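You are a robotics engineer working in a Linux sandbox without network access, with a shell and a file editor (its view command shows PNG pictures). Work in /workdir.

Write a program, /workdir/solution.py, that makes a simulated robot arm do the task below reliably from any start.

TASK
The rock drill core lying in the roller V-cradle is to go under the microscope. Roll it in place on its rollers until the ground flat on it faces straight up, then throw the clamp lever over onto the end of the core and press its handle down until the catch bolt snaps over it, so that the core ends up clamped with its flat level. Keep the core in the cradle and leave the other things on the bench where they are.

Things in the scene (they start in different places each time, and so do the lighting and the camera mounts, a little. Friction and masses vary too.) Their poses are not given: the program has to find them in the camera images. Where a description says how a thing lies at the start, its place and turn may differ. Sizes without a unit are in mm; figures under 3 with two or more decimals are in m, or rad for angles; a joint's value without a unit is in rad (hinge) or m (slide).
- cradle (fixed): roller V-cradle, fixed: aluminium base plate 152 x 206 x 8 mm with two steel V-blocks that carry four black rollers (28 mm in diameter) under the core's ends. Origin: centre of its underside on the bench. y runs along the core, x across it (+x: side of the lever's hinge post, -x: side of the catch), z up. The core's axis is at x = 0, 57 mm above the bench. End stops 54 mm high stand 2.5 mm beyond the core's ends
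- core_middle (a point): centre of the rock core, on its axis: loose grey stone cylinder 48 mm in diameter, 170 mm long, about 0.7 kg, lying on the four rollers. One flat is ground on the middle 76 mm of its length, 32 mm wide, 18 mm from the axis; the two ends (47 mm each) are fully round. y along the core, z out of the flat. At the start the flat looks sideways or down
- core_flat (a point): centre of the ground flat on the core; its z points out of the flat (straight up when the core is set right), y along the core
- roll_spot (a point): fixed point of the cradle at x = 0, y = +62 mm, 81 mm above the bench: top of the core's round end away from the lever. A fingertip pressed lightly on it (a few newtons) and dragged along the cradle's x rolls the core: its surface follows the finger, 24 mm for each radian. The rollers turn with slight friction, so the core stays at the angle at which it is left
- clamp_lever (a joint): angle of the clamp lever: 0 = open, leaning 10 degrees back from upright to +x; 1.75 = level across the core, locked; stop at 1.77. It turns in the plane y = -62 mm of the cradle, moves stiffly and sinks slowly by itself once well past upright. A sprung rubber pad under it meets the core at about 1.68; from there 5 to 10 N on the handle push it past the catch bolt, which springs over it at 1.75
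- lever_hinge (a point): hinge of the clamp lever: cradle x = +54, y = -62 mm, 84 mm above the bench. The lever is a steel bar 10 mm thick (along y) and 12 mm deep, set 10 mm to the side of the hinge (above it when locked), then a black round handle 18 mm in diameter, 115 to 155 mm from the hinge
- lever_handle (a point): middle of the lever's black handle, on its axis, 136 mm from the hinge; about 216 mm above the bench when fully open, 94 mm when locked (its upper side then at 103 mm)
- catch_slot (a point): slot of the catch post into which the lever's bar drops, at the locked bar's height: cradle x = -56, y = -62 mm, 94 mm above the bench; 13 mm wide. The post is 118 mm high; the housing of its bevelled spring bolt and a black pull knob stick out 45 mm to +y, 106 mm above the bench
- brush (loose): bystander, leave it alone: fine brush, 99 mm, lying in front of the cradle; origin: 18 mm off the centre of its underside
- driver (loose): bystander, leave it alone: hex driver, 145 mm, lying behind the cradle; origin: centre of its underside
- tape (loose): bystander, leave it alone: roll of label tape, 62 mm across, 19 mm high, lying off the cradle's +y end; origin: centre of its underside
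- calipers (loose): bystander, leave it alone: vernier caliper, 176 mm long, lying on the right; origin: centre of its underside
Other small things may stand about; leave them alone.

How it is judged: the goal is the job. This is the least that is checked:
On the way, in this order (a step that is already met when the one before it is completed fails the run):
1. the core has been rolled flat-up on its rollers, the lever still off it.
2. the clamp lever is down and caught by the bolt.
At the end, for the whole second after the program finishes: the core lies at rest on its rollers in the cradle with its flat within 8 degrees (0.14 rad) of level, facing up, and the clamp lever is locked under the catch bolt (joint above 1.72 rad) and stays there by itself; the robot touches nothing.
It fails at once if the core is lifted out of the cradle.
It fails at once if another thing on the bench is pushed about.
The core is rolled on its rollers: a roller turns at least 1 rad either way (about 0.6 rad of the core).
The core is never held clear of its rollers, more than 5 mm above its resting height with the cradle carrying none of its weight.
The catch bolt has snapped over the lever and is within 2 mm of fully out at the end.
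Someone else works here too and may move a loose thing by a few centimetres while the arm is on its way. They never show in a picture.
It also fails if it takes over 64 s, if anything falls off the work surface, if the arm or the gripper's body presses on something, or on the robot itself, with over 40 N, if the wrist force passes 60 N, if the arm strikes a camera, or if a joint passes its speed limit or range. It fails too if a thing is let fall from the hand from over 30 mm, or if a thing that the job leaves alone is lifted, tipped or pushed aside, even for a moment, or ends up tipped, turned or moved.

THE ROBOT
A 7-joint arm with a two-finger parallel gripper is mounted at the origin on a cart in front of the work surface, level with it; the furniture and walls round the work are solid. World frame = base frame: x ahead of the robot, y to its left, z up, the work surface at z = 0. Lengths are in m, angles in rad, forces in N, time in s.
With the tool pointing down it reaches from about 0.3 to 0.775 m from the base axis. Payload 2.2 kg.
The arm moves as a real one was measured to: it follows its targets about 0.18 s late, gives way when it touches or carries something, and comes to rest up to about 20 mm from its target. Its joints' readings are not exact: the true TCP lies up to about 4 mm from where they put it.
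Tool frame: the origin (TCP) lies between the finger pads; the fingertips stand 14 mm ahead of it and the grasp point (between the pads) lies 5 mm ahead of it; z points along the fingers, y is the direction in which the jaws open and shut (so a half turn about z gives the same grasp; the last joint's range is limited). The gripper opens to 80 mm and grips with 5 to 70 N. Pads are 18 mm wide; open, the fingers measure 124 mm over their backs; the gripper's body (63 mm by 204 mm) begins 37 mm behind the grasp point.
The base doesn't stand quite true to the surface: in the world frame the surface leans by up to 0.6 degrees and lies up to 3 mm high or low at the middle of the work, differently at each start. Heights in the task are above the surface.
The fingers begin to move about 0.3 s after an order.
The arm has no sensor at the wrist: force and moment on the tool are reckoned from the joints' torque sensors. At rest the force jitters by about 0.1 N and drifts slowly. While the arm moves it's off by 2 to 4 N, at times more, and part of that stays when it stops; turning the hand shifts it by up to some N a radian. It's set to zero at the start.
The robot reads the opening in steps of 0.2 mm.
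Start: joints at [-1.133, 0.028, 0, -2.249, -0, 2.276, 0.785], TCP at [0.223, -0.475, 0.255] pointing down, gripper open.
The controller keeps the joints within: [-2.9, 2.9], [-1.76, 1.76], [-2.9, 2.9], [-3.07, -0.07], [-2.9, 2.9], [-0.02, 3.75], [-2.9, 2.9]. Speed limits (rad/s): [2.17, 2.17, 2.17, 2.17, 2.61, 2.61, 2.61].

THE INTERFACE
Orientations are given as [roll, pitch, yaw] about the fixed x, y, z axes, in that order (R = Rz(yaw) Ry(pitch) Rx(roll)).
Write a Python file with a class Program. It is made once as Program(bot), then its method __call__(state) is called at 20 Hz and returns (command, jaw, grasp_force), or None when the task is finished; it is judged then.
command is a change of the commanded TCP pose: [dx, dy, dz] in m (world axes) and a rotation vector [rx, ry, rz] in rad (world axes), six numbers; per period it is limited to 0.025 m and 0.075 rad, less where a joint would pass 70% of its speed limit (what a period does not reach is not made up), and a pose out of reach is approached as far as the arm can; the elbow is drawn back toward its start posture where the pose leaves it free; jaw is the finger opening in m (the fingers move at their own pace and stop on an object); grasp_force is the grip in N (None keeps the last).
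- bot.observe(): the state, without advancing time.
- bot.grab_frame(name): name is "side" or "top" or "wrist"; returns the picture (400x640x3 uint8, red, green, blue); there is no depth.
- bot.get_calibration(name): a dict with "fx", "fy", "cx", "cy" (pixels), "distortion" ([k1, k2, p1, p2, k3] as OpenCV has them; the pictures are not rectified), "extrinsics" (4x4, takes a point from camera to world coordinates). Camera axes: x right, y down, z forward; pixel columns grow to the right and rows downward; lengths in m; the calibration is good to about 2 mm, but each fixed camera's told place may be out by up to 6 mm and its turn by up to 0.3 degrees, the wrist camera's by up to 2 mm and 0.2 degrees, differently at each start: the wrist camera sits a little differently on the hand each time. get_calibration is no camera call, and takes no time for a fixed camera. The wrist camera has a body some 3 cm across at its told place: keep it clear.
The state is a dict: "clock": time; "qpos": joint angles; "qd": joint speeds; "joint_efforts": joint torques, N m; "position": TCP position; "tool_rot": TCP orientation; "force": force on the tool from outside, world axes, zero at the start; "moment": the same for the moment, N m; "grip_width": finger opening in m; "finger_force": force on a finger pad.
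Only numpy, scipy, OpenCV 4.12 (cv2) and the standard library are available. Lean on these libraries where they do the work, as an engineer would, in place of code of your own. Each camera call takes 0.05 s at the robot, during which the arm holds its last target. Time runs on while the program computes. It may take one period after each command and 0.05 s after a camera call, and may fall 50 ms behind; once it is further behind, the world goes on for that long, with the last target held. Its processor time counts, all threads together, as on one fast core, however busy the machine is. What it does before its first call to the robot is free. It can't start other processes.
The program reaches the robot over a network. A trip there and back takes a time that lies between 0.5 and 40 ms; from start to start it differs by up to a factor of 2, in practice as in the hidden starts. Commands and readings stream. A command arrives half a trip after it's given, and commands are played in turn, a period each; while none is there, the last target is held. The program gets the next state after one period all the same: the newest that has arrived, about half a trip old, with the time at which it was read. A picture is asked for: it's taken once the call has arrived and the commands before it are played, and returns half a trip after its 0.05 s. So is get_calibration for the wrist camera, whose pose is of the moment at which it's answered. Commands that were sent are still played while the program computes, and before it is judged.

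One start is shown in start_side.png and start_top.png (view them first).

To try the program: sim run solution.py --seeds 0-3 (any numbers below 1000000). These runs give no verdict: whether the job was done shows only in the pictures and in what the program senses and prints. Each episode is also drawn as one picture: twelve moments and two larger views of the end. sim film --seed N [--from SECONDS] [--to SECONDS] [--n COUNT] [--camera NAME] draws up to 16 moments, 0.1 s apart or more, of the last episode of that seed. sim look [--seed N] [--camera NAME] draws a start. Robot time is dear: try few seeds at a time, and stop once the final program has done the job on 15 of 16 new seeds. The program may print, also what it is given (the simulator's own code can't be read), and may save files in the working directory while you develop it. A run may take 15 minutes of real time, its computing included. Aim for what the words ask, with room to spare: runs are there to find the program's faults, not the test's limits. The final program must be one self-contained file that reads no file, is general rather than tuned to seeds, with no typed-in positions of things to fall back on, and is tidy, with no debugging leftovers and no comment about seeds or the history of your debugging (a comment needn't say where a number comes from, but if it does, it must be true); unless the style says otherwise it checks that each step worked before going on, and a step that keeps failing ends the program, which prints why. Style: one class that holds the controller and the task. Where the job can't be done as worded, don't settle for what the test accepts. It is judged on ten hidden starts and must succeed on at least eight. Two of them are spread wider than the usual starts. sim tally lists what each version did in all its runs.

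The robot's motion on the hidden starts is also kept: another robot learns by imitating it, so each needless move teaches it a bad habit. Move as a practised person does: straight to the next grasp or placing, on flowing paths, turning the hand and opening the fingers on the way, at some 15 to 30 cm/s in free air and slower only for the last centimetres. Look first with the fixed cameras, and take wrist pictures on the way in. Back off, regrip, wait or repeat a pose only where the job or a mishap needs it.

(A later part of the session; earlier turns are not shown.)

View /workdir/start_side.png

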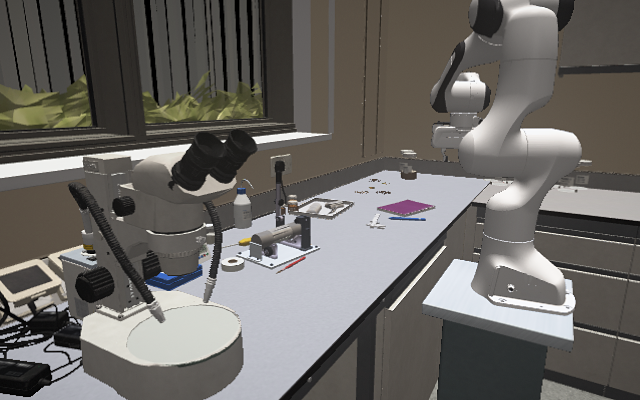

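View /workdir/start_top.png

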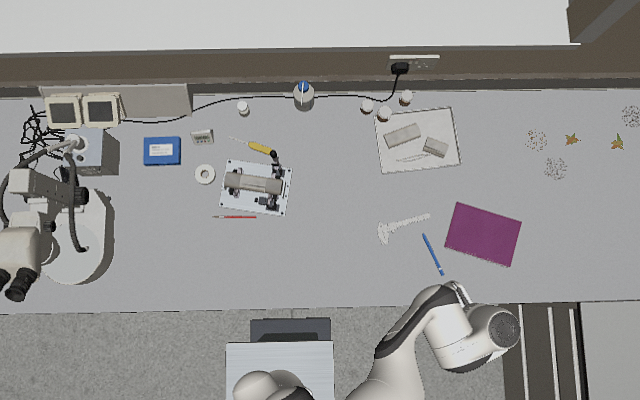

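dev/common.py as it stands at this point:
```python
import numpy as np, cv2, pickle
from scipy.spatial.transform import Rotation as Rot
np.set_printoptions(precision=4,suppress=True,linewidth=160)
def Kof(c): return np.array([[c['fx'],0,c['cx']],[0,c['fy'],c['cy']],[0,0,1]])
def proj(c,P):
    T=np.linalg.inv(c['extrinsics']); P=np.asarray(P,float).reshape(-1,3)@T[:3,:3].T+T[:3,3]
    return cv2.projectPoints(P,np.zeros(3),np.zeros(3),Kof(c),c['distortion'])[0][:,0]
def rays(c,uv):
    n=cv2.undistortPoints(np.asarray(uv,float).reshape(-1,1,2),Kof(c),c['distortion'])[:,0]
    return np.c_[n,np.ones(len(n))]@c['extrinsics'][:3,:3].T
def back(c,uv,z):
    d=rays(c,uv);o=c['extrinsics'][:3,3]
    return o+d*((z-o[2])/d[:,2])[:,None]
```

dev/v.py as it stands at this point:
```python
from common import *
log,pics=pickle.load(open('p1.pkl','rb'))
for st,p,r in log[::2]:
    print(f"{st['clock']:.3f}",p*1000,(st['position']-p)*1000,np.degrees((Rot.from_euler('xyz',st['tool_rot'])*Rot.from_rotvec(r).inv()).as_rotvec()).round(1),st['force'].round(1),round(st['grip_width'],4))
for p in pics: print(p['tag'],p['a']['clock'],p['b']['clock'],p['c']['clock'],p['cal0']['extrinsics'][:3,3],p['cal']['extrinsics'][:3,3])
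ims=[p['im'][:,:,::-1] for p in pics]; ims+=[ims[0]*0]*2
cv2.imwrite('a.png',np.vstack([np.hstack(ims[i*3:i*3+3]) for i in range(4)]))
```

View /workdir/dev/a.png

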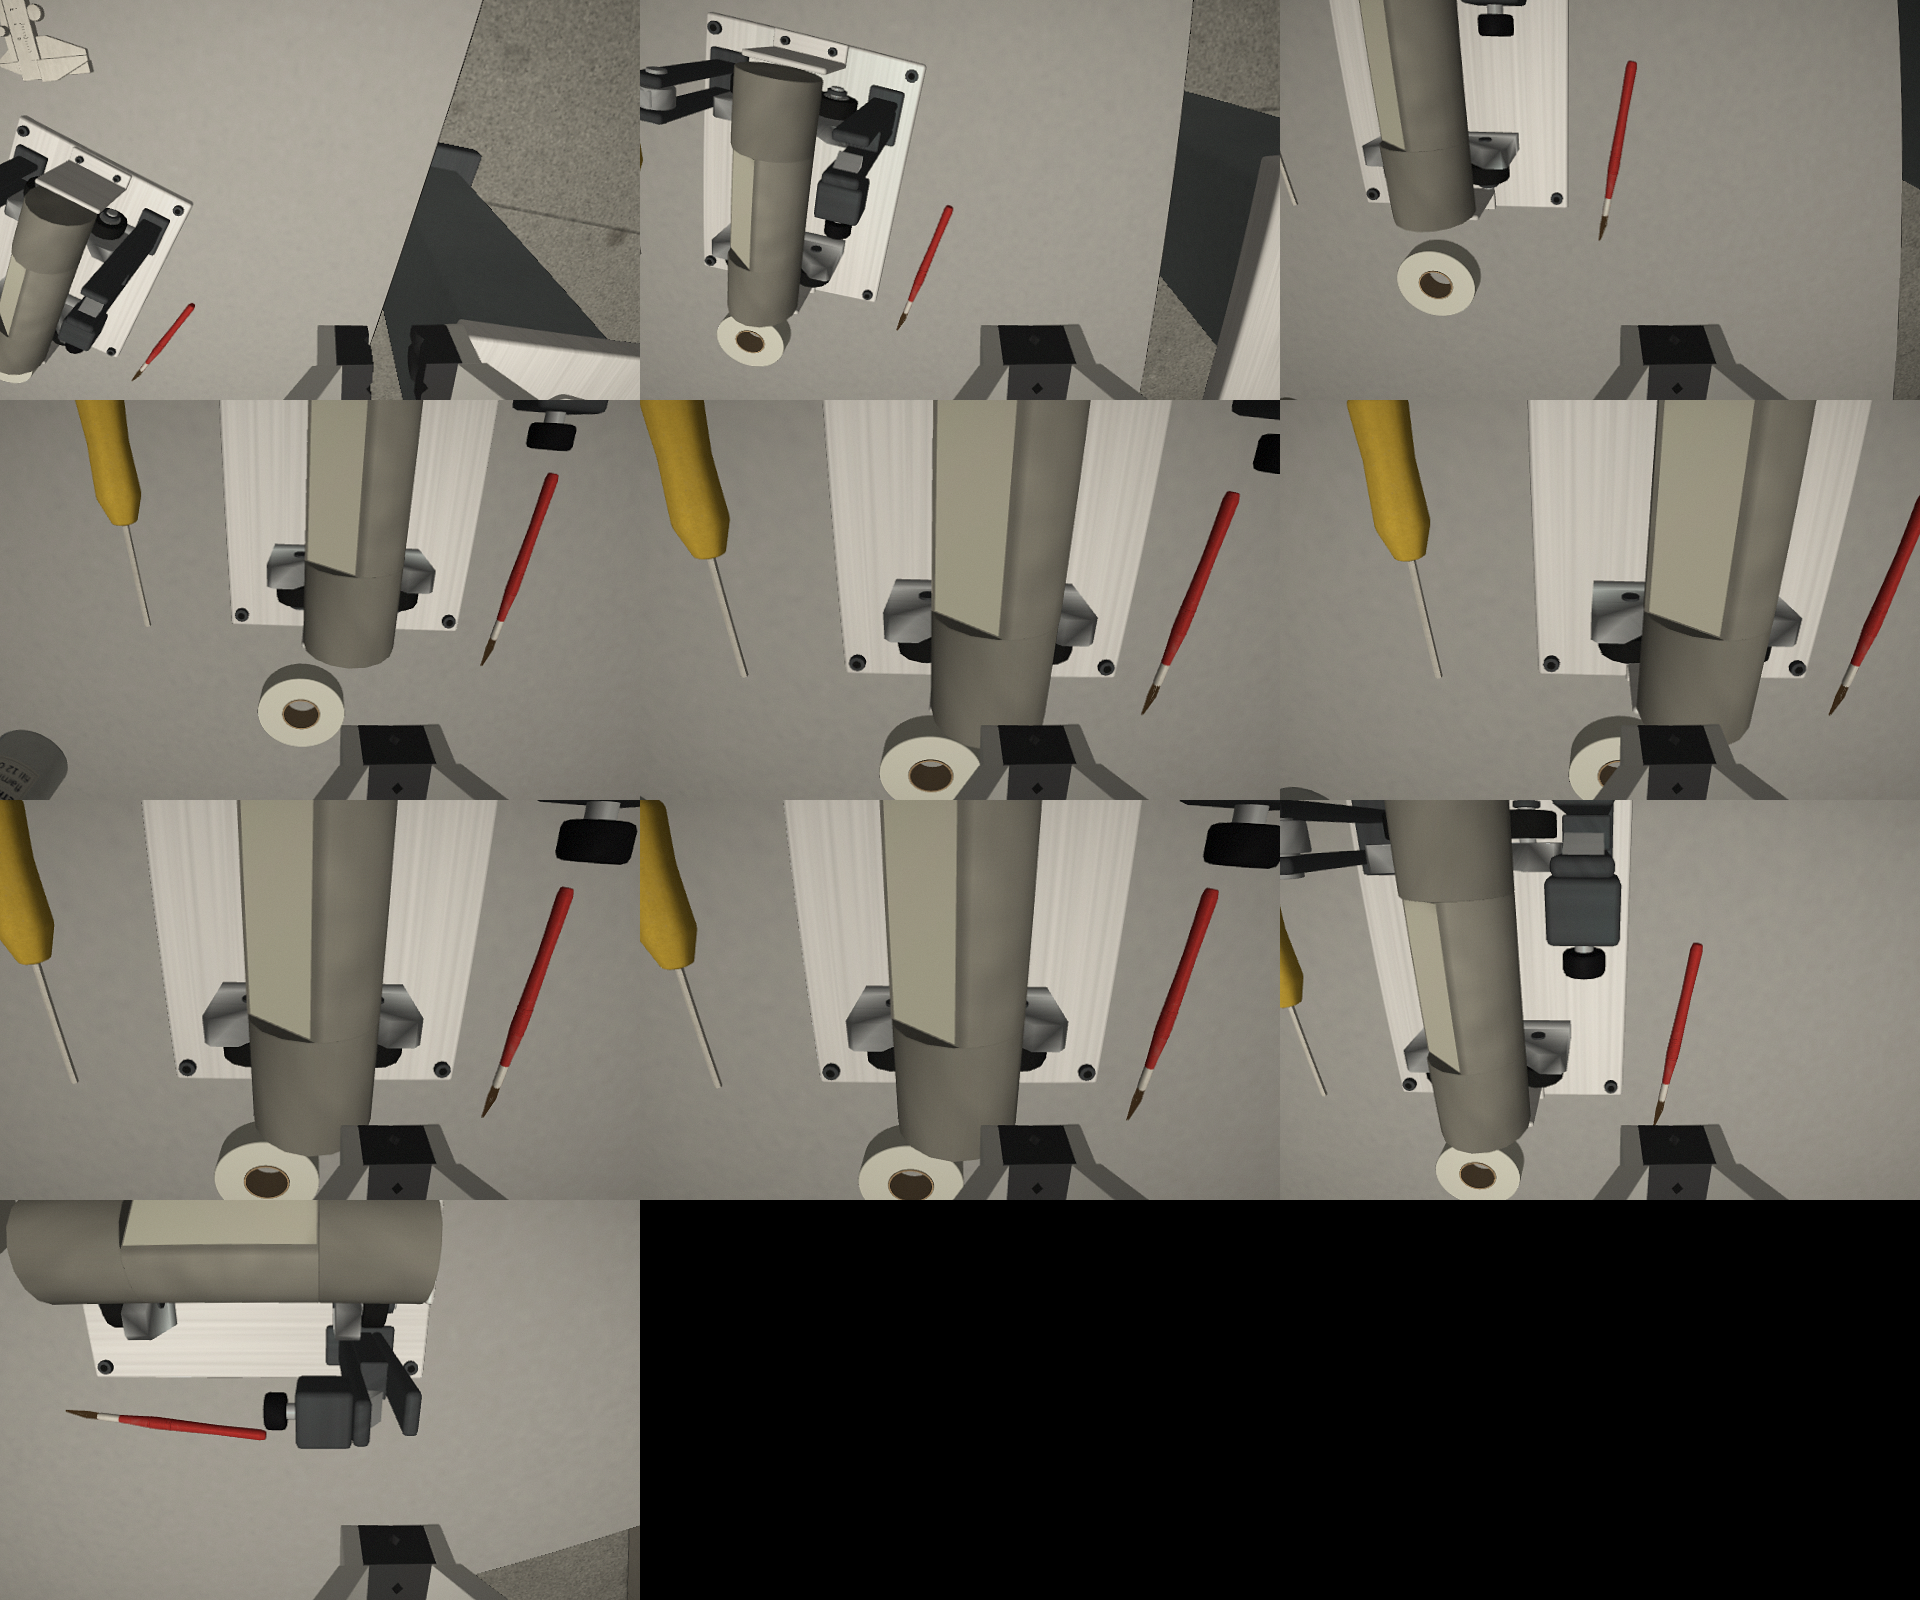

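```bash
cd /workdir/dev; cat >> common.py <<'E'
DH=[(0,.333,0),(0,0,-np.pi/2),(0,.316,np.pi/2),(.0825,0,np.pi/2),(-.0825,.384,-np.pi/2),(0,0,np.pi/2),(.088,0,np.pi/2)]
def fk(q,L=.2104):
    T=np.eye(4);Z=[];O=[]
    for (a,d,al),t in zip(DH,q):
        ca,sa,c,s=np.cos(al),np.sin(al),np.cos(t),np.sin(t)
        T=T@np.array([[c,-s,0,a],[s*ca,c*ca,-sa,-d*sa],[s*sa,c*sa,ca,d*ca],[0,0,0,1]]);Z.append(T[:3,2]);O.append(T[:3,3])
    p=T[:3,3]+L*T[:3,2];Z=np.array(Z)
    return p,np.vstack([np.cross(Z,p-np.array(O)).T,Z.T])
def pose(st):
    T=np.eye(4);T[:3,:3]=Rot.from_euler('xyz',st['tool_rot']).as_matrix();T[:3,3]=st['position'];return T
E
cat > v.py <<'E'
from common import *
from scipy.optimize import least_squares
log,pics=pickle.load(open('p1.pkl','rb'))
for st,_,_ in log[::60]: print(fk(st['qpos'])[0]-st['position'],st['qpos'])
for p in pics[2:]: print((np.linalg.inv(pose(p['c']))@p['cal']['extrinsics'])[:3].ravel())
S=np.array([[68,94,10],[-68,94,10],[-68,-94,10],[68,-94,10]])/1000
def W(x,P): return Rot.from_euler('xyz',[x[4],x[5],x[3]]).apply(P)+x[:3]
x0=np.array([.5437,-.1868,0,-.344,0,0])
obs=[];crops=[]
for i,p in enumerate(pics):
    g=cv2.cvtColor(p['im'],cv2.COLOR_RGB2GRAY)
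    for k,uv in enumerate(proj(p['cal'],W(x0,S))):
        u,v=uv.round().astype(int)
        if not(0<u<640 and 0<v<400):continue
        n,lab,stats,cen=cv2.connectedComponentsWithStats((g<105).astype(np.uint8))
        d=np.linalg.norm(cen-uv,axis=1)+1e3*((stats[:,4]<40)|(stats[:,4]>400));j=d.argmin()
        if d[j]<30:
            obs.append((i,k,cen[j]));crops.append(cv2.resize(cv2.getRectSubPix(p['im'],(40,40),tuple(cen[j])),None,fx=4,fy=4,interpolation=0))
def res(x,sel):
    S2=S*[x[6],x[7],1]
    return np.concatenate([proj(pics[i]['cal'],W(x,S2[k]))[0]-uv for i,k,uv in obs if i in sel])
r=least_squares(res,np.r_[x0,1,1],args=(range(2,10),),loss='soft_l1');print(r.x,r.fun.round(1));x=r.x
for i in (0,1):
    p=pics[i];A=p['cal0']['extrinsics'];B=p['cal']['extrinsics']
    for f in (0,.2,.4,.6,.8,1):
        c=dict(p['cal']);c['extrinsics']=A*(1-f)+B*f
        print(i,f,np.concatenate([proj(c,W(x,S[k]*[x[6],x[7],1]))[0]-uv for j,k,uv in obs if j==i]).round(1))
crops+=[crops[0]*0]*(-len(crops)%8)
cv2.imwrite('a.png',np.vstack([np.hstack(crops[i:i+8]) for i in range(0,len(crops),8)])[:,:,::-1])
cv2.imwrite('b.png',np.hstack([cv2.resize(pics[4]['im'][170:400,230:500],None,fx=3.5,fy=3.5),cv2.resize(pics[9]['im'][60:290,230:500],None,fx=3.5,fy=3.5)])[:,:,::-1])
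E
python v.py
```

View /workdir/dev/a.png

View /workdir/dev/b.png

```text
[-0.      0.     -0.0048] [-1.1331  0.0278  0.0001 -2.2525 -0.      2.2766  0.7854]
[-0.      0.     -0.0048] [-0.5116  0.0172  0.3086 -2.4446 -0.0066  2.4592  2.4882]
[ 0.     -0.     -0.0048] [-0.3117  0.4247  0.0835 -2.0958 -0.0721  2.5255  2.5123]
[-0.0001 -0.     -0.0048] [-0.2554  0.3803  0.0357 -2.1878 -0.0397  2.5515  2.5123]
[-0.     -0.0001 -0.0048] [-0.2657  0.1873 -0.0102 -2.3752 -0.0236  2.5572  2.4546]
[ 0.0016 -0.9236 -0.3833  0.0843  1.      0.0015  0.0007 -0.018  -0.0001 -0.3833  0.9236 -0.0793]
[ 0.0016 -0.9235 -0.3835  0.0843  1.      0.0015  0.0007 -0.018  -0.0001 -0.3835  0.9235 -0.0793]
[ 0.0016 -0.9236 -0.3835  0.0843  1.      0.0015  0.0007 -0.018  -0.0001 -0.3835  0.9236 -0.0793]
[ 0.0016 -0.9236 -0.3834  0.0843  1.      0.0015  0.0007 -0.018  -0.0001 -0.3834  0.9236 -0.0793]
[ 0.0017 -0.9236 -0.3833  0.0843  1.      0.0015  0.0007 -0.018  -0.0001 -0.3834  0.9236 -0.0793]
[ 0.0017 -0.9236 -0.3833  0.0843  1.      0.0015  0.0007 -0.018  -0.0001 -0.3833  0.9236 -0.0793]
[ 0.0016 -0.9236 -0.3833  0.0843  1.      0.0015  0.0007 -0.018  -0.0001 -0.3833  0.9236 -0.0793]
[ 0.0016 -0.9236 -0.3834  0.0843  1.      0.0015  0.0007 -0.018  -0.0001 -0.3834  0.9236 -0.0793]
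[ 0.5366 -0.1885  0.0071 -0.3727 -0.0125 -0.0236  0.9865  0.9866] [ 0.3  3.9 -0.4  4.   1.2  0.9  0.3  0.6 -0.2 -0.2 -0.1 -0.8  0.8 -1.3  0.7 -1.8 -0.9 -0.4 -0.9 -1.  -0.9 -0.7 -0.7 -1.1  0.1  2.7  0.1  2.3 -7.2  4.7]
0 0 [-3.2 10.2 -3.1 16.1 -4.4 17.9]
0 0.2 [ 0.5  9.5  0.3 13.8 -2.  16.1]
0 0.4 [ 4.1  8.8  3.7 11.4  0.4 14.2]
0 0.6 [ 7.8  8.   7.   8.9  2.7 12.3]
0 0.8 [11.4  7.1 10.4  6.4  5.1 10.2]
0 1 [15.   6.2 13.8  3.8  7.4  8.1]
1 0 [-0.9  9.5 -1.5  8.2  0.4 15.   0.9 14. ]
1 0.2 [ 0.6  7.6  0.6  5.8  1.7 10.5  1.5 10.4]
1 0.4 [2.  5.7 2.6 3.4 3.  6.  2.  6.7]
1 0.6 [3.4 3.7 4.6 0.9 4.3 1.4 2.5 3. ]
1 0.8 [ 4.8  1.7  6.6 -1.7  5.5 -3.2  3.  -0.7]
1 1 [ 6.2 -0.3  8.6 -4.3  6.7 -7.9  3.4 -4.5]
```

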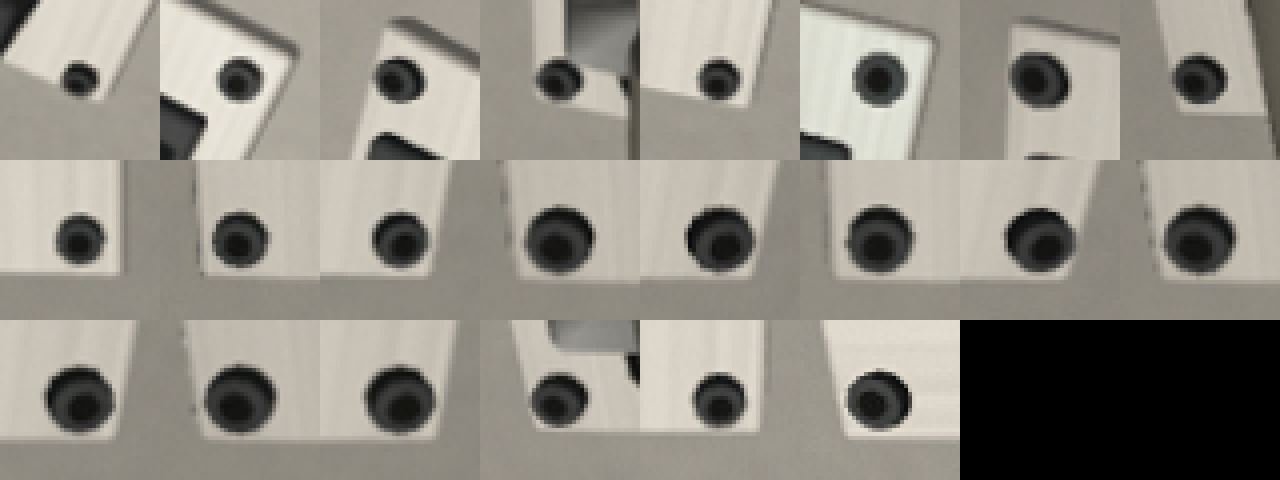

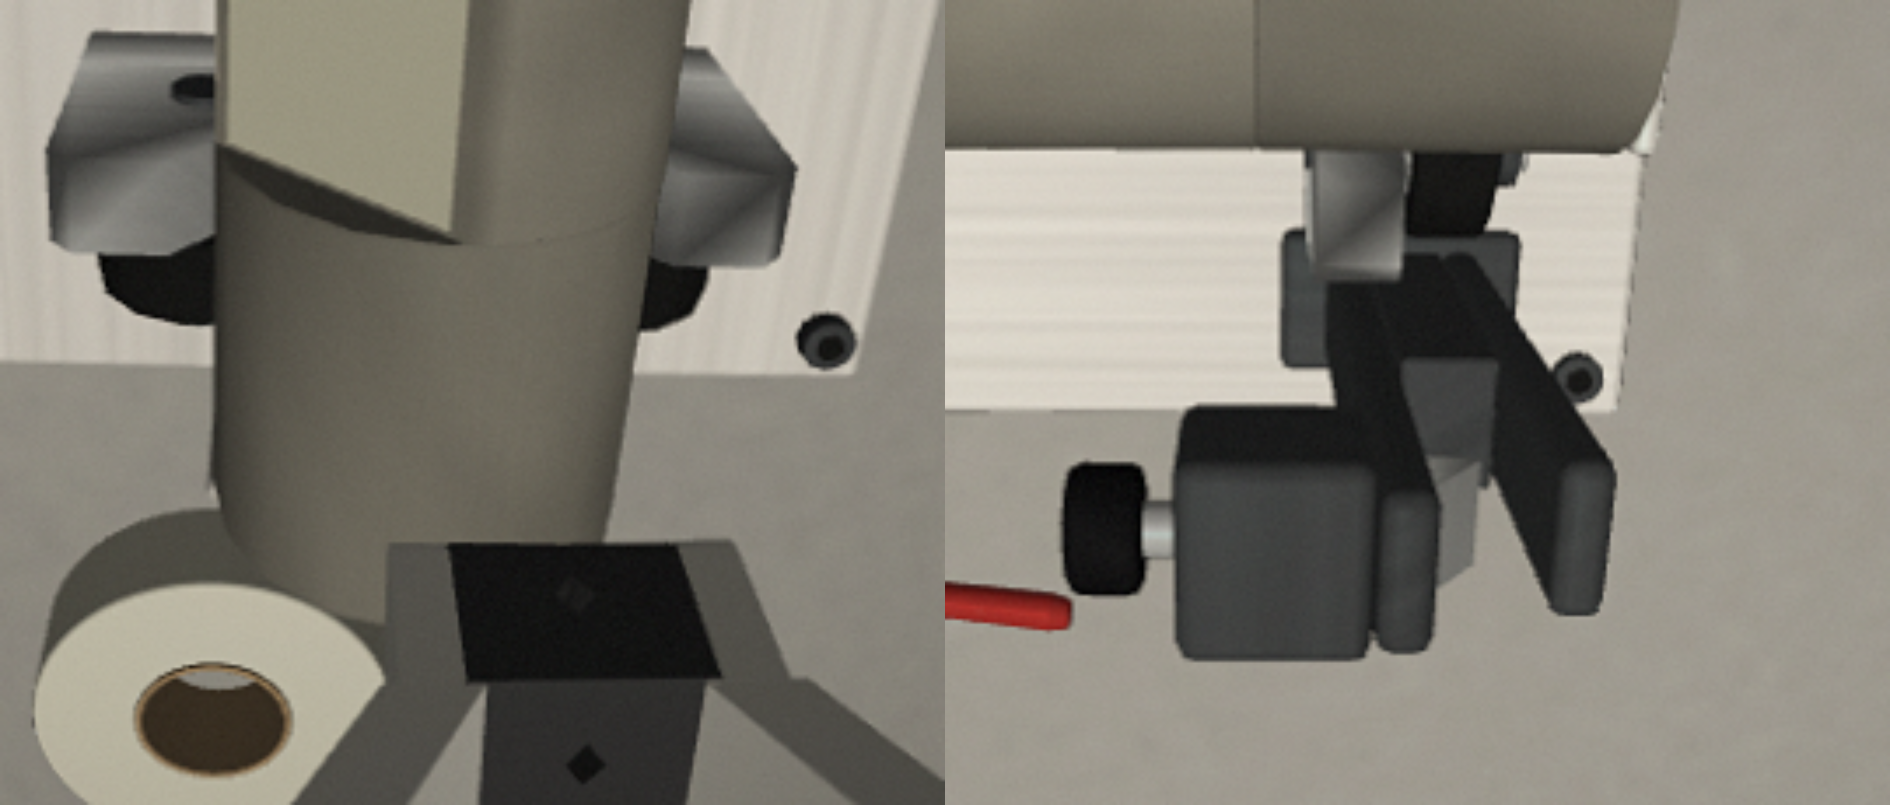

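```bash
cd /workdir/dev; cat >> v.py <<'E'
print('----')
obs=[o for o in obs if not(o[0]==9 and o[1]==2)]
S=np.array([[68,95,9.5],[-68,95,9.5],[-68,-95,9.5],[68,-95,9.5]])/1000
def res2(x):
    out=[]
    for i,k,uv in obs:
        p=pics[i];c=dict(p['cal']);c['extrinsics']=p['cal0']['extrinsics']*(1-x[6])+x[6]*c['extrinsics']
        D=np.eye(4);D[:3,3]=x[7:10];D[:3,:3]=Rot.from_rotvec(x[10:13]).as_matrix();c['extrinsics']=c['extrinsics']@D
        out.append(proj(c,W(x,S[k]))[0]-uv)
    return np.r_[np.concatenate(out),x[7:10]/.002,x[10:13]/.004]
r=least_squares(res2,np.r_[x0,.5,np.zeros(6)]);print(r.x)
for o,e in zip(obs,r.fun[:-6].reshape(-1,2)):print(o[0],o[1],e.round(1))
c=pics[1]['cal'];uv=np.array([o[2] for o in obs if o[0]==1])
for a,b in((68,95),(68,94),(67,94),(69,96)):
    P=np.sign(S)*[a,b,9.5]/1000
    ok,rv,tv=cv2.solvePnP(P,uv,Kof(c),c['distortion'],flags=cv2.SOLVEPNP_SQPNP);rv,tv=cv2.solvePnPRefineLM(P,uv,Kof(c),c['distortion'],rv,tv)
    cor=cv2.projectPoints(np.sign(S)*[76,103,8]/1000,rv,tv,Kof(c),c['distortion'])[0][:,0]
    print(a,b,(cv2.projectPoints(P,rv,tv,Kof(c),c['distortion'])[0][:,0]-uv).ravel(),cor.round(1).ravel())
    T=np.eye(4);T[:3,:3]=cv2.Rodrigues(rv)[0];T[:3,3]=tv.ravel()
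    if b==95:
      for E in (pics[1]['cal0']['extrinsics'],c['extrinsics']): M=E@T;print(M[:3,3],Rot.from_matrix(M[:3,:3]).as_euler('xyz'))
      im=cv2.resize(pics[1]['im'][:330,:330],None,fx=4,fy=4,interpolation=2)
      for u in cor: cv2.circle(im,tuple(((u+.5)*4).astype(int)),3,(255,0,0),-1)
      cv2.imwrite('a.png',im[:,:,::-1])
E
python v.py | sed -n '/----/,$p'
cat > idn.py <<'E'
from common import *
from scipy.optimize import least_squares
log,pics=pickle.load(open('p1.pkl','rb'))
t=np.array([s['clock'] for s,_,_ in log]);P=np.array([s['position'] for s,_,_ in log]);Q=np.array([s['qpos'] for s,_,_ in log]);QD=np.array([s['qd'] for s,_,_ in log])
C=np.array([p for _,p,_ in log]);CR=np.array([r for _,_,r in log])
E=np.array([np.r_[p-s['position'],(Rot.from_rotvec(r)*Rot.from_euler('xyz',s['tool_rot']).inv()).as_rotvec()] for s,p,r in log])
J=np.array([fk(q,.2056)[1] for q in Q]);QDD=np.gradient(QD,t,axis=0)
V=np.einsum('nij,nj->ni',J,QD);A=np.gradient(V,t,axis=0)
sel=(np.linalg.norm(V[:,:3],axis=1)>.008)
def model(x):
    sg=np.tanh(QD/.01)
    return np.einsum('nij,nj->ni',J[:,:3],QD*x[:7]+sg*x[7:14])+A[:,:3]*x[14]+x[15:18]+V[:,:3]*x[18]
r=least_squares(lambda x:np.r_[(model(x)-E[:,:3])[sel].ravel(),x[:7]*.05,x[7:14]*.3],np.zeros(19));print(r.x,np.std(r.fun))
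def model(x):
    return (V[:,:3]/np.sqrt((V[:,:3]**2).sum(1,keepdims=True)+.005**2))*x[:3]+A[:,:3]*x[3]+x[4:7]+V[:,:3]*x[7]
r=least_squares(lambda x:(model(x)-E[:,:3])[sel].ravel(),np.zeros(8));print(r.x,np.std(r.fun))
E
python idn.py
```

View /workdir/dev/a.png

```text
----
[ 0.5404 -0.1918  0.0042 -0.3483  0.0115 -0.0077  0.1806 -0.0032 -0.0036 -0.0011 -0.0136  0.0022 -0.0158]
0 1 [0.  2.1]
0 2 [ 0.4 -0.6]
0 3 [-1.6  0.9]
1 0 [0.6 2.3]
1 1 [0.5 1.2]
1 2 [ 0.7 -1.4]
1 3 [ 1.1 -0.2]
2 0 [1.5 1.1]
2 1 [0.8 1. ]
3 0 [0.5 0.5]
3 1 [0.8 0.4]
4 0 [-0.8 -0.4]
4 1 [-0.1 -0.4]
5 0 [-0.8 -0.5]
5 1 [ 0.2 -0.3]
6 0 [-0.9 -0.7]
6 1 [-0.8 -0.5]
7 0 [-0.9 -0.9]
7 1 [-0.6 -0.6]
8 0 [ 0.5 -0.2]
8 1 [0.1 0. ]
9 1 [-0.4 -0.6]
68 95 [ 0.4702  0.4399 -0.5972 -0.1638  0.1211 -0.0012 -0.0262 -0.2276] [ 62.6 265.  234.4 302.  285.5  66.9  64.5  11.7]
[ 0.5367 -0.1956  0.0021] [-0.0208 -0.0086 -0.3647]
[ 0.5452 -0.1841  0.0016] [-0.0237 -0.0113 -0.3938]
68 94 [ 0.0405 -0.0087 -0.1327  0.0011  0.114  -0.094  -0.0381  0.0992] [ 62.2 265.6 234.8 303.2 285.8  65.3  64.6  10.6]
67 94 [ 0.6445  0.6147 -0.7846 -0.2281  0.125   0.0362 -0.0237 -0.3554] [ 61.5 265.9 235.3 303.1 287.4  65.8  62.9   9.4]
69 96 [ 0.3015  0.2668 -0.4154 -0.1002  0.1179 -0.0375 -0.0298 -0.1014] [ 63.6 264.2 233.6 300.9 283.6  68.1  66.   14. ]
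[-0.0987 -0.0044 -0.0715 -0.0036  0.0349  0.1433 -0.      0.004   0.0073  0.0042  0.0088  0.0064  0.0065  0.      0.0168  0.0013  0.0012  0.0063  0.2511] 0.003684635442109272
[0.0082 0.0015 0.0035 0.0186 0.0018 0.0009 0.0064 0.1791] 0.004235800740510658
```

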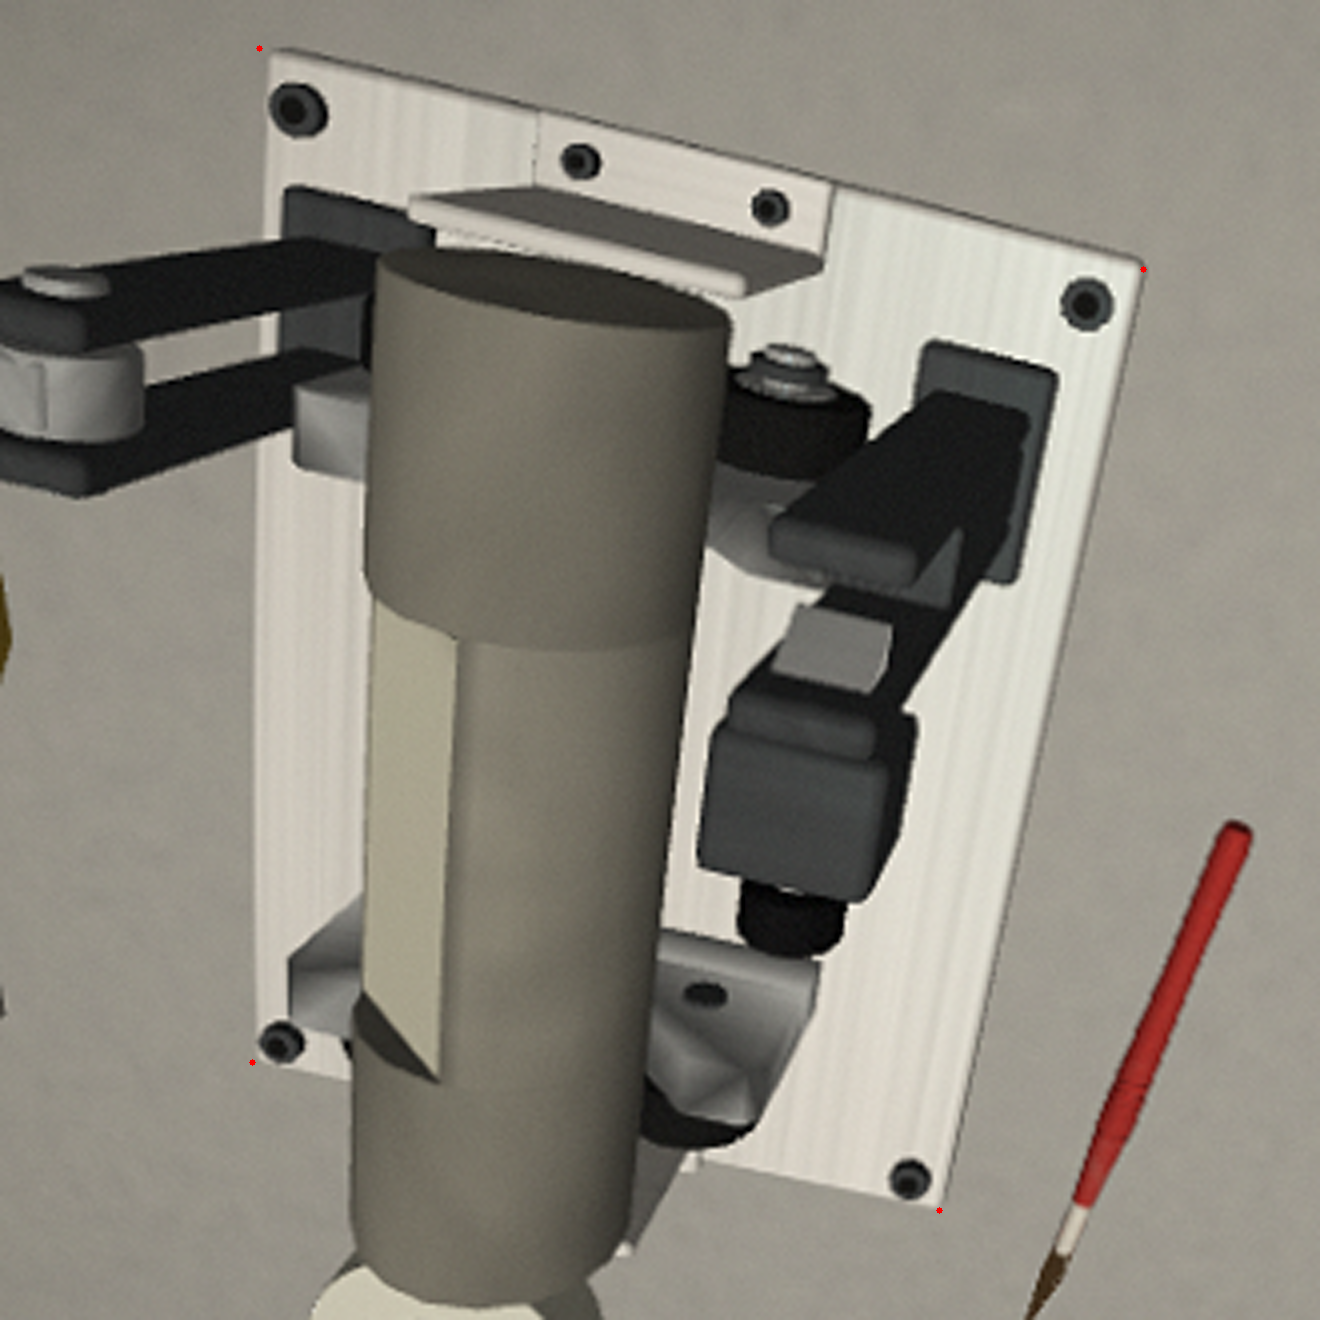

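```bash
cd /workdir/dev; sed -i 's/^S=np.array(\[\[68,95,9.5\].*/S=np.array([[68,94,10.5],[-68,94,10.5],[-68,-94,10.5],[68,-94,10.5]])\/1000/' v.py; python v.py | sed -n '/----/,$p' | head -24
cat > idn.py <<'E'
from common import *
from scipy.optimize import least_squares
log,pics=pickle.load(open('p1.pkl','rb'))
t=np.array([s['clock'] for s,_,_ in log]);Q=np.array([s['qpos'] for s,_,_ in log]);QD=np.array([s['qd'] for s,_,_ in log])
C=np.array([p for _,p,_ in log]);P=np.array([s['position'] for s,_,_ in log])
for i in list(range(108,130))+list(range(134,165)): print(f'{t[i]:.3f}',(C[i]*1000).round(1),(P[i]*1000).round(1),QD[i].round(3), log[i][0]['joint_efforts'].round(2))
E
python idn.py
```

```text
----
[ 0.541  -0.191   0.0028 -0.3458  0.0172 -0.005   0.2647 -0.0038 -0.0034 -0.001  -0.0126  0.0048 -0.0171]
0 1 [0.6 2.1]
0 2 [ 0.4 -0.6]
0 3 [-1.5  1.3]
1 0 [0.4 1.4]
1 1 [0.9 0.3]
1 2 [ 0.2 -1.1]
1 3 [1.2 0.8]
2 0 [1.  0.9]
2 1 [0.6 0.9]
3 0 [0.4 0.6]
3 1 [0.9 0.5]
4 0 [-0.8 -0.4]
4 1 [ 0.1 -0.4]
5 0 [-0.7 -0.5]
5 1 [ 0.4 -0.2]
6 0 [-0.9 -0.8]
6 1 [-0.5 -0.5]
7 0 [-1.  -0.9]
7 1 [-0.4 -0.5]
8 0 [ 0.1 -0.3]
8 1 [-0.1  0.1]
9 1 [-0.4 -0.7]
5.700 [ 564.6 -128.4  120. ] [ 556.7 -127.4  114.9] [ 0.035  0.001 -0.038 -0.001 -0.002  0.002 -0.001] [  1.78 -38.03   2.71  18.61   1.16   1.91   0.22]
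5.825 [ 565.  -128.6  120. ] [ 556.6 -127.5  114.8] [ 0.028  0.002 -0.028  0.001  0.     0.002  0.   ] [  1.55 -38.06   2.48  18.61   1.23   1.91   0.22]
5.875 [ 565.9 -128.9  120. ] [ 556.6 -127.5  114.8] [ 0.02  -0.002 -0.021 -0.002 -0.003  0.001  0.001] [  1.5  -38.03   2.35  18.58   1.26   1.86   0.23]
5.925 [ 567.4 -129.4  120. ] [ 556.7 -127.6  114.8] [ 0.024 -0.    -0.024  0.006 -0.001  0.     0.   ] [  1.6  -38.     2.39  18.68   1.3    1.86   0.21]
5.975 [ 569.3 -130.1  120. ] [ 556.8 -127.7  114.9] [ 0.026  0.    -0.028  0.013  0.001 -0.     0.002] [  1.6  -37.81   2.37  18.79   1.34   1.81   0.2 ]
6.025 [ 571.5 -130.9  120. ] [ 557.2 -128.   115.3] [ 0.03   0.    -0.03   0.027 -0.    -0.001 -0.   ] [  1.33 -37.96   2.09  19.29   1.35   1.88   0.2 ]
6.075 [ 573.9 -131.8  120. ] [ 558.  -128.3  115.8] [ 0.033  0.004 -0.035  0.046 -0.001  0.002  0.   ] [  1.11 -38.04   1.85  19.62   1.37   1.84   0.2 ]
6.125 [ 576.4 -132.6  120. ] [ 559.1 -128.9  116.5] [ 0.032  0.017 -0.037  0.069 -0.001  0.     0.002] [  1.11 -38.27   1.83  19.94   1.4    1.81   0.17]
6.175 [ 578.9 -133.5  120. ] [ 560.7 -129.5  117.2] [ 0.029  0.04  -0.037  0.101  0.001  0.     0.003] [  0.92 -37.92   1.62  19.66   1.42   1.57   0.17]
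6.225 [ 581.3 -134.4  120. ] [ 562.7 -130.2  117.8] [ 0.03   0.065 -0.035  0.128  0.003  0.002 -0.003] [  1.48 -38.     2.22  19.48   1.49   1.34   0.11]
6.275 [ 583.5 -135.2  120. ] [ 565.  -131.   118.2] [ 0.03   0.085 -0.035  0.149  0.01  -0.002 -0.001] [  1.06 -38.36   1.76  19.62   1.44   1.25   0.12]
6.325 [ 585.4 -135.9  120. ] [ 567.5 -131.9  118.4] [ 0.03   0.103 -0.035  0.162  0.012 -0.    -0.   ] [  0.74 -38.38   1.38  19.56   1.41   1.12   0.11]
6.375 [ 586.8 -136.4  120. ] [ 570.1 -132.8  118.4] [ 0.027  0.113 -0.034  0.169  0.01  -0.007  0.003] [  0.71 -38.25   1.33  18.93   1.42   0.75   0.1 ]
6.425 [ 587.8 -136.7  120. ] [ 572.5 -133.6  118.1] [ 0.027  0.116 -0.033  0.168  0.011 -0.026  0.003] [  1.01 -38.44   1.66  19.06   1.44   0.86   0.04]
6.475 [ 588.1 -136.9  120. ] [ 574.7 -134.4  117.7] [ 0.028  0.112 -0.032  0.164  0.011 -0.038  0.001] [  0.87 -38.71   1.51  18.95   1.43   0.84   0.03]
6.525 [ 588.1 -136.9  120. ] [ 576.7 -135.   117.3] [ 0.024  0.1   -0.029  0.144  0.012 -0.039  0.002] [  1.19 -38.99   1.85  18.85   1.45   0.82  -0.01]
6.575 [ 588.1 -136.9  120. ] [ 578.2 -135.6  116.9] [ 0.029  0.083 -0.032  0.114  0.012 -0.029  0.001] [  0.97 -39.2    1.6   18.9    1.43   0.87  -0.01]
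6.625 [ 588.1 -136.9  120. ] [ 579.4 -135.9  116.5] [ 0.027  0.062 -0.027  0.082  0.013 -0.021 -0.002] [  1.05 -39.31   1.69  18.95   1.44   0.9   -0.03]
6.675 [ 588.1 -136.9  120. ] [ 580.2 -136.2  116.1] [ 0.027  0.044 -0.027  0.053  0.015 -0.012  0.   ] [  0.78 -39.45   1.37  19.12   1.41   0.93  -0.02]
6.725 [ 588.1 -136.9  120. ] [ 580.7 -136.3  115.8] [ 0.027  0.025 -0.027  0.032  0.015 -0.006  0.001] [  0.61 -39.54   1.2   19.14   1.41   0.88  -0.02]
6.775 [ 588.1 -136.9  120. ] [ 581.  -136.3  115.6] [ 0.028  0.014 -0.026  0.018  0.014 -0.002  0.002] [  0.67 -39.6    1.25  19.35   1.41   0.96  -0.05]
6.825 [ 588.1 -136.9  120. ] [ 581.2 -136.3  115.6] [ 0.027  0.005 -0.023  0.009  0.014 -0.001 -0.   ] [  0.69 -39.61   1.26  19.45   1.41   1.01  -0.06]
7.075 [ 588.1 -136.9  120. ] [ 581.4 -136.   115.7] [ 0.021 -0.001 -0.021  0.     0.015  0.    -0.001] [  0.71 -39.68   1.21  19.57   1.42   1.05  -0.12]
7.125 [ 588.1 -136.9  120. ] [ 581.4 -136.   115.7] [ 0.022  0.001 -0.022  0.003  0.013  0.     0.   ] [  0.67 -39.66   1.15  19.57   1.41   1.06  -0.13]
7.175 [ 588.1 -136.9  120. ] [ 581.4 -136.   115.6] [ 0.021 -0.    -0.021  0.002  0.013  0.    -0.002] [  0.67 -39.64   1.14  19.54   1.42   1.04  -0.13]
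7.292 [ 587.8 -136.7  120. ] [ 581.4 -136.   115.6] [ 0.016 -0.001 -0.015  0.     0.01  -0.001 -0.002] [  0.64 -39.71   1.12  19.54   1.41   1.02  -0.15]
7.342 [ 586.8 -136.4  120. ] [ 581.4 -136.   115.6] [ 0.014 -0.    -0.014  0.     0.008  0.001 -0.001] [  0.7  -39.73   1.15  19.5    1.42   1.02  -0.15]
7.392 [ 585.3 -135.8  120. ] [ 581.4 -136.   115.6] [ 0.01   0.    -0.013 -0.002  0.009  0.    -0.001] [  0.74 -39.72   1.14  19.29   1.43   1.01  -0.16]
7.442 [ 583.2 -135.1  120. ] [ 581.4 -136.   115.6] [ 0.015 -0.    -0.014 -0.002  0.011 -0.002 -0.001] [  0.85 -39.78   1.24  18.95   1.43   0.99  -0.17]
7.492 [ 580.8 -134.2  120. ] [ 581.4 -135.9  115.6] [ 0.018  0.    -0.014 -0.003  0.012  0.001  0.   ] [  0.83 -39.78   1.21  18.42   1.42   0.96  -0.18]
7.542 [ 578.  -133.2  120. ] [ 581.5 -135.8  115.6] [ 0.021  0.001 -0.015  0.001  0.012 -0.001  0.   ] [  0.8  -39.82   1.17  17.77   1.42   0.92  -0.17]
7.592 [ 574.9 -132.1  120. ] [ 581.5 -135.6  115.5] [ 0.019 -0.001 -0.011 -0.004  0.012  0.001 -0.001] [  0.78 -39.91   1.13  17.1    1.41   0.9   -0.16]
7.642 [ 571.6 -130.9  120. ] [ 581.3 -135.3  115.3] [ 0.022 -0.003 -0.013 -0.022  0.015 -0.001  0.002] [  0.71 -40.16   1.04  16.52   1.4    0.89  -0.15]
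7.692 [ 568.1 -129.7  120. ] [ 580.6 -134.8  114.6] [ 0.021 -0.003 -0.012 -0.051  0.016  0.001  0.001] [  0.64 -40.43   0.95  15.97   1.41   0.86  -0.14]
7.742 [ 564.6 -128.4  120. ] [ 579.2 -134.1  113.5] [ 0.022 -0.003 -0.009 -0.078  0.016 -0.001 -0.001] [  0.33 -41.08   0.61  15.72   1.39   0.93  -0.09]
7.792 [ 561.1 -127.2  120. ] [ 577.2 -133.2  112. ] [ 0.022 -0.025 -0.011 -0.118  0.013 -0.001 -0.   ] [  0.05 -41.38   0.3   15.51   1.38   1.    -0.06]
7.842 [ 557.6 -125.9  120. ] [ 574.6 -132.1  110.5] [ 0.022 -0.053 -0.009 -0.156  0.014 -0.001 -0.   ] [  0.45 -41.16   0.73  15.19   1.43   1.07  -0.06]
7.892 [ 554.3 -124.8  120. ] [ 571.6 -131.   109.4] [ 0.022 -0.087 -0.01  -0.188  0.015  0.022  0.002] [  0.44 -40.97   0.72  15.     1.44   1.07  -0.05]
7.942 [ 551.2 -123.6  120. ] [ 568.5 -129.8  108.7] [ 0.024 -0.116 -0.01  -0.218  0.016  0.053 -0.   ] [  0.7  -41.12   0.97  15.2    1.45   1.13  -0.06]
7.992 [ 548.4 -122.6  120. ] [ 565.3 -128.6  108.4] [ 0.021 -0.138 -0.012 -0.239  0.015  0.076 -0.   ] [  0.9  -40.48   1.18  15.08   1.47   1.1   -0.06]
8.042 [ 546.  -121.8  120. ] [ 562.1 -127.4  108.4] [ 0.023 -0.153 -0.009 -0.252  0.013  0.087  0.001] [  0.36 -39.81   0.55  14.74   1.43   0.93  -0.01]
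8.092 [ 543.9 -121.   120. ] [ 559.  -126.2  108.5] [ 0.02  -0.155 -0.011 -0.249  0.015  0.085  0.001] [  0.18 -39.4    0.32  14.77   1.42   0.95   0.  ]
8.142 [ 542.4 -120.5  120. ] [ 555.9 -125.1  108.9] [ 0.022 -0.154 -0.008 -0.24   0.014  0.08  -0.001] [  0.23 -39.07   0.35  14.9    1.41   1.03  -0.  ]
8.192 [ 541.4 -120.1  120. ] [ 553.  -124.1  109.2] [ 0.02  -0.146 -0.012 -0.223  0.011  0.076  0.001] [  0.65 -38.72   0.79  14.85   1.45   1.    -0.02]
8.242 [ 541.1 -120.   120. ] [ 550.3 -123.2  109.6] [ 0.019 -0.131 -0.011 -0.196  0.01   0.062 -0.002] [  0.97 -38.31   1.14  15.07   1.47   1.15  -0.06]
8.292 [ 541.1 -120.   120. ] [ 548.  -122.4  110. ] [ 0.018 -0.112 -0.012 -0.162  0.01   0.053 -0.002] [  1.03 -37.79   1.17  15.02   1.48   1.17  -0.07]
8.342 [ 541.1 -120.   120. ] [ 546.2 -121.8  110.4] [ 0.016 -0.091 -0.013 -0.128  0.008  0.035  0.002] [  1.2  -37.36   1.34  14.89   1.49   1.13  -0.08]
8.392 [ 541.1 -120.   120. ] [ 544.9 -121.4  110.7] [ 0.017 -0.066 -0.013 -0.089  0.009  0.026 -0.003] [  1.15 -37.5    1.27  15.12   1.48   1.25  -0.09]
8.442 [ 541.1 -120.   120. ] [ 543.9 -121.2  111. ] [ 0.013 -0.043 -0.014 -0.055  0.005  0.014  0.   ] [  1.19 -37.42   1.3   15.     1.47   1.26  -0.1 ]
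8.492 [ 541.1 -120.   120. ] [ 543.4 -121.1  111.1] [ 0.012 -0.025 -0.013 -0.031  0.008  0.008 -0.   ] [  1.16 -37.35   1.24  14.76   1.47   1.16  -0.11]
8.542 [ 541.1 -120.   120. ] [ 543.1 -121.   111.2] [ 0.01  -0.01  -0.012 -0.017  0.009  0.004 -0.001] [  1.05 -37.42   1.09  14.71   1.46   1.16  -0.1 ]
8.592 [ 541.1 -120.   120. ] [ 542.9 -121.1  111.3] [ 0.01  -0.003 -0.015 -0.005  0.006  0.004  0.001] [  1.09 -37.52   1.13  14.72   1.45   1.18  -0.1 ]
8.642 [ 541.1 -120.   120. ] [ 542.9 -121.1  111.2] [ 0.012 -0.001 -0.013 -0.002  0.006  0.002 -0.001] [  1.13 -37.52   1.17  14.69   1.46   1.18  -0.12]
```

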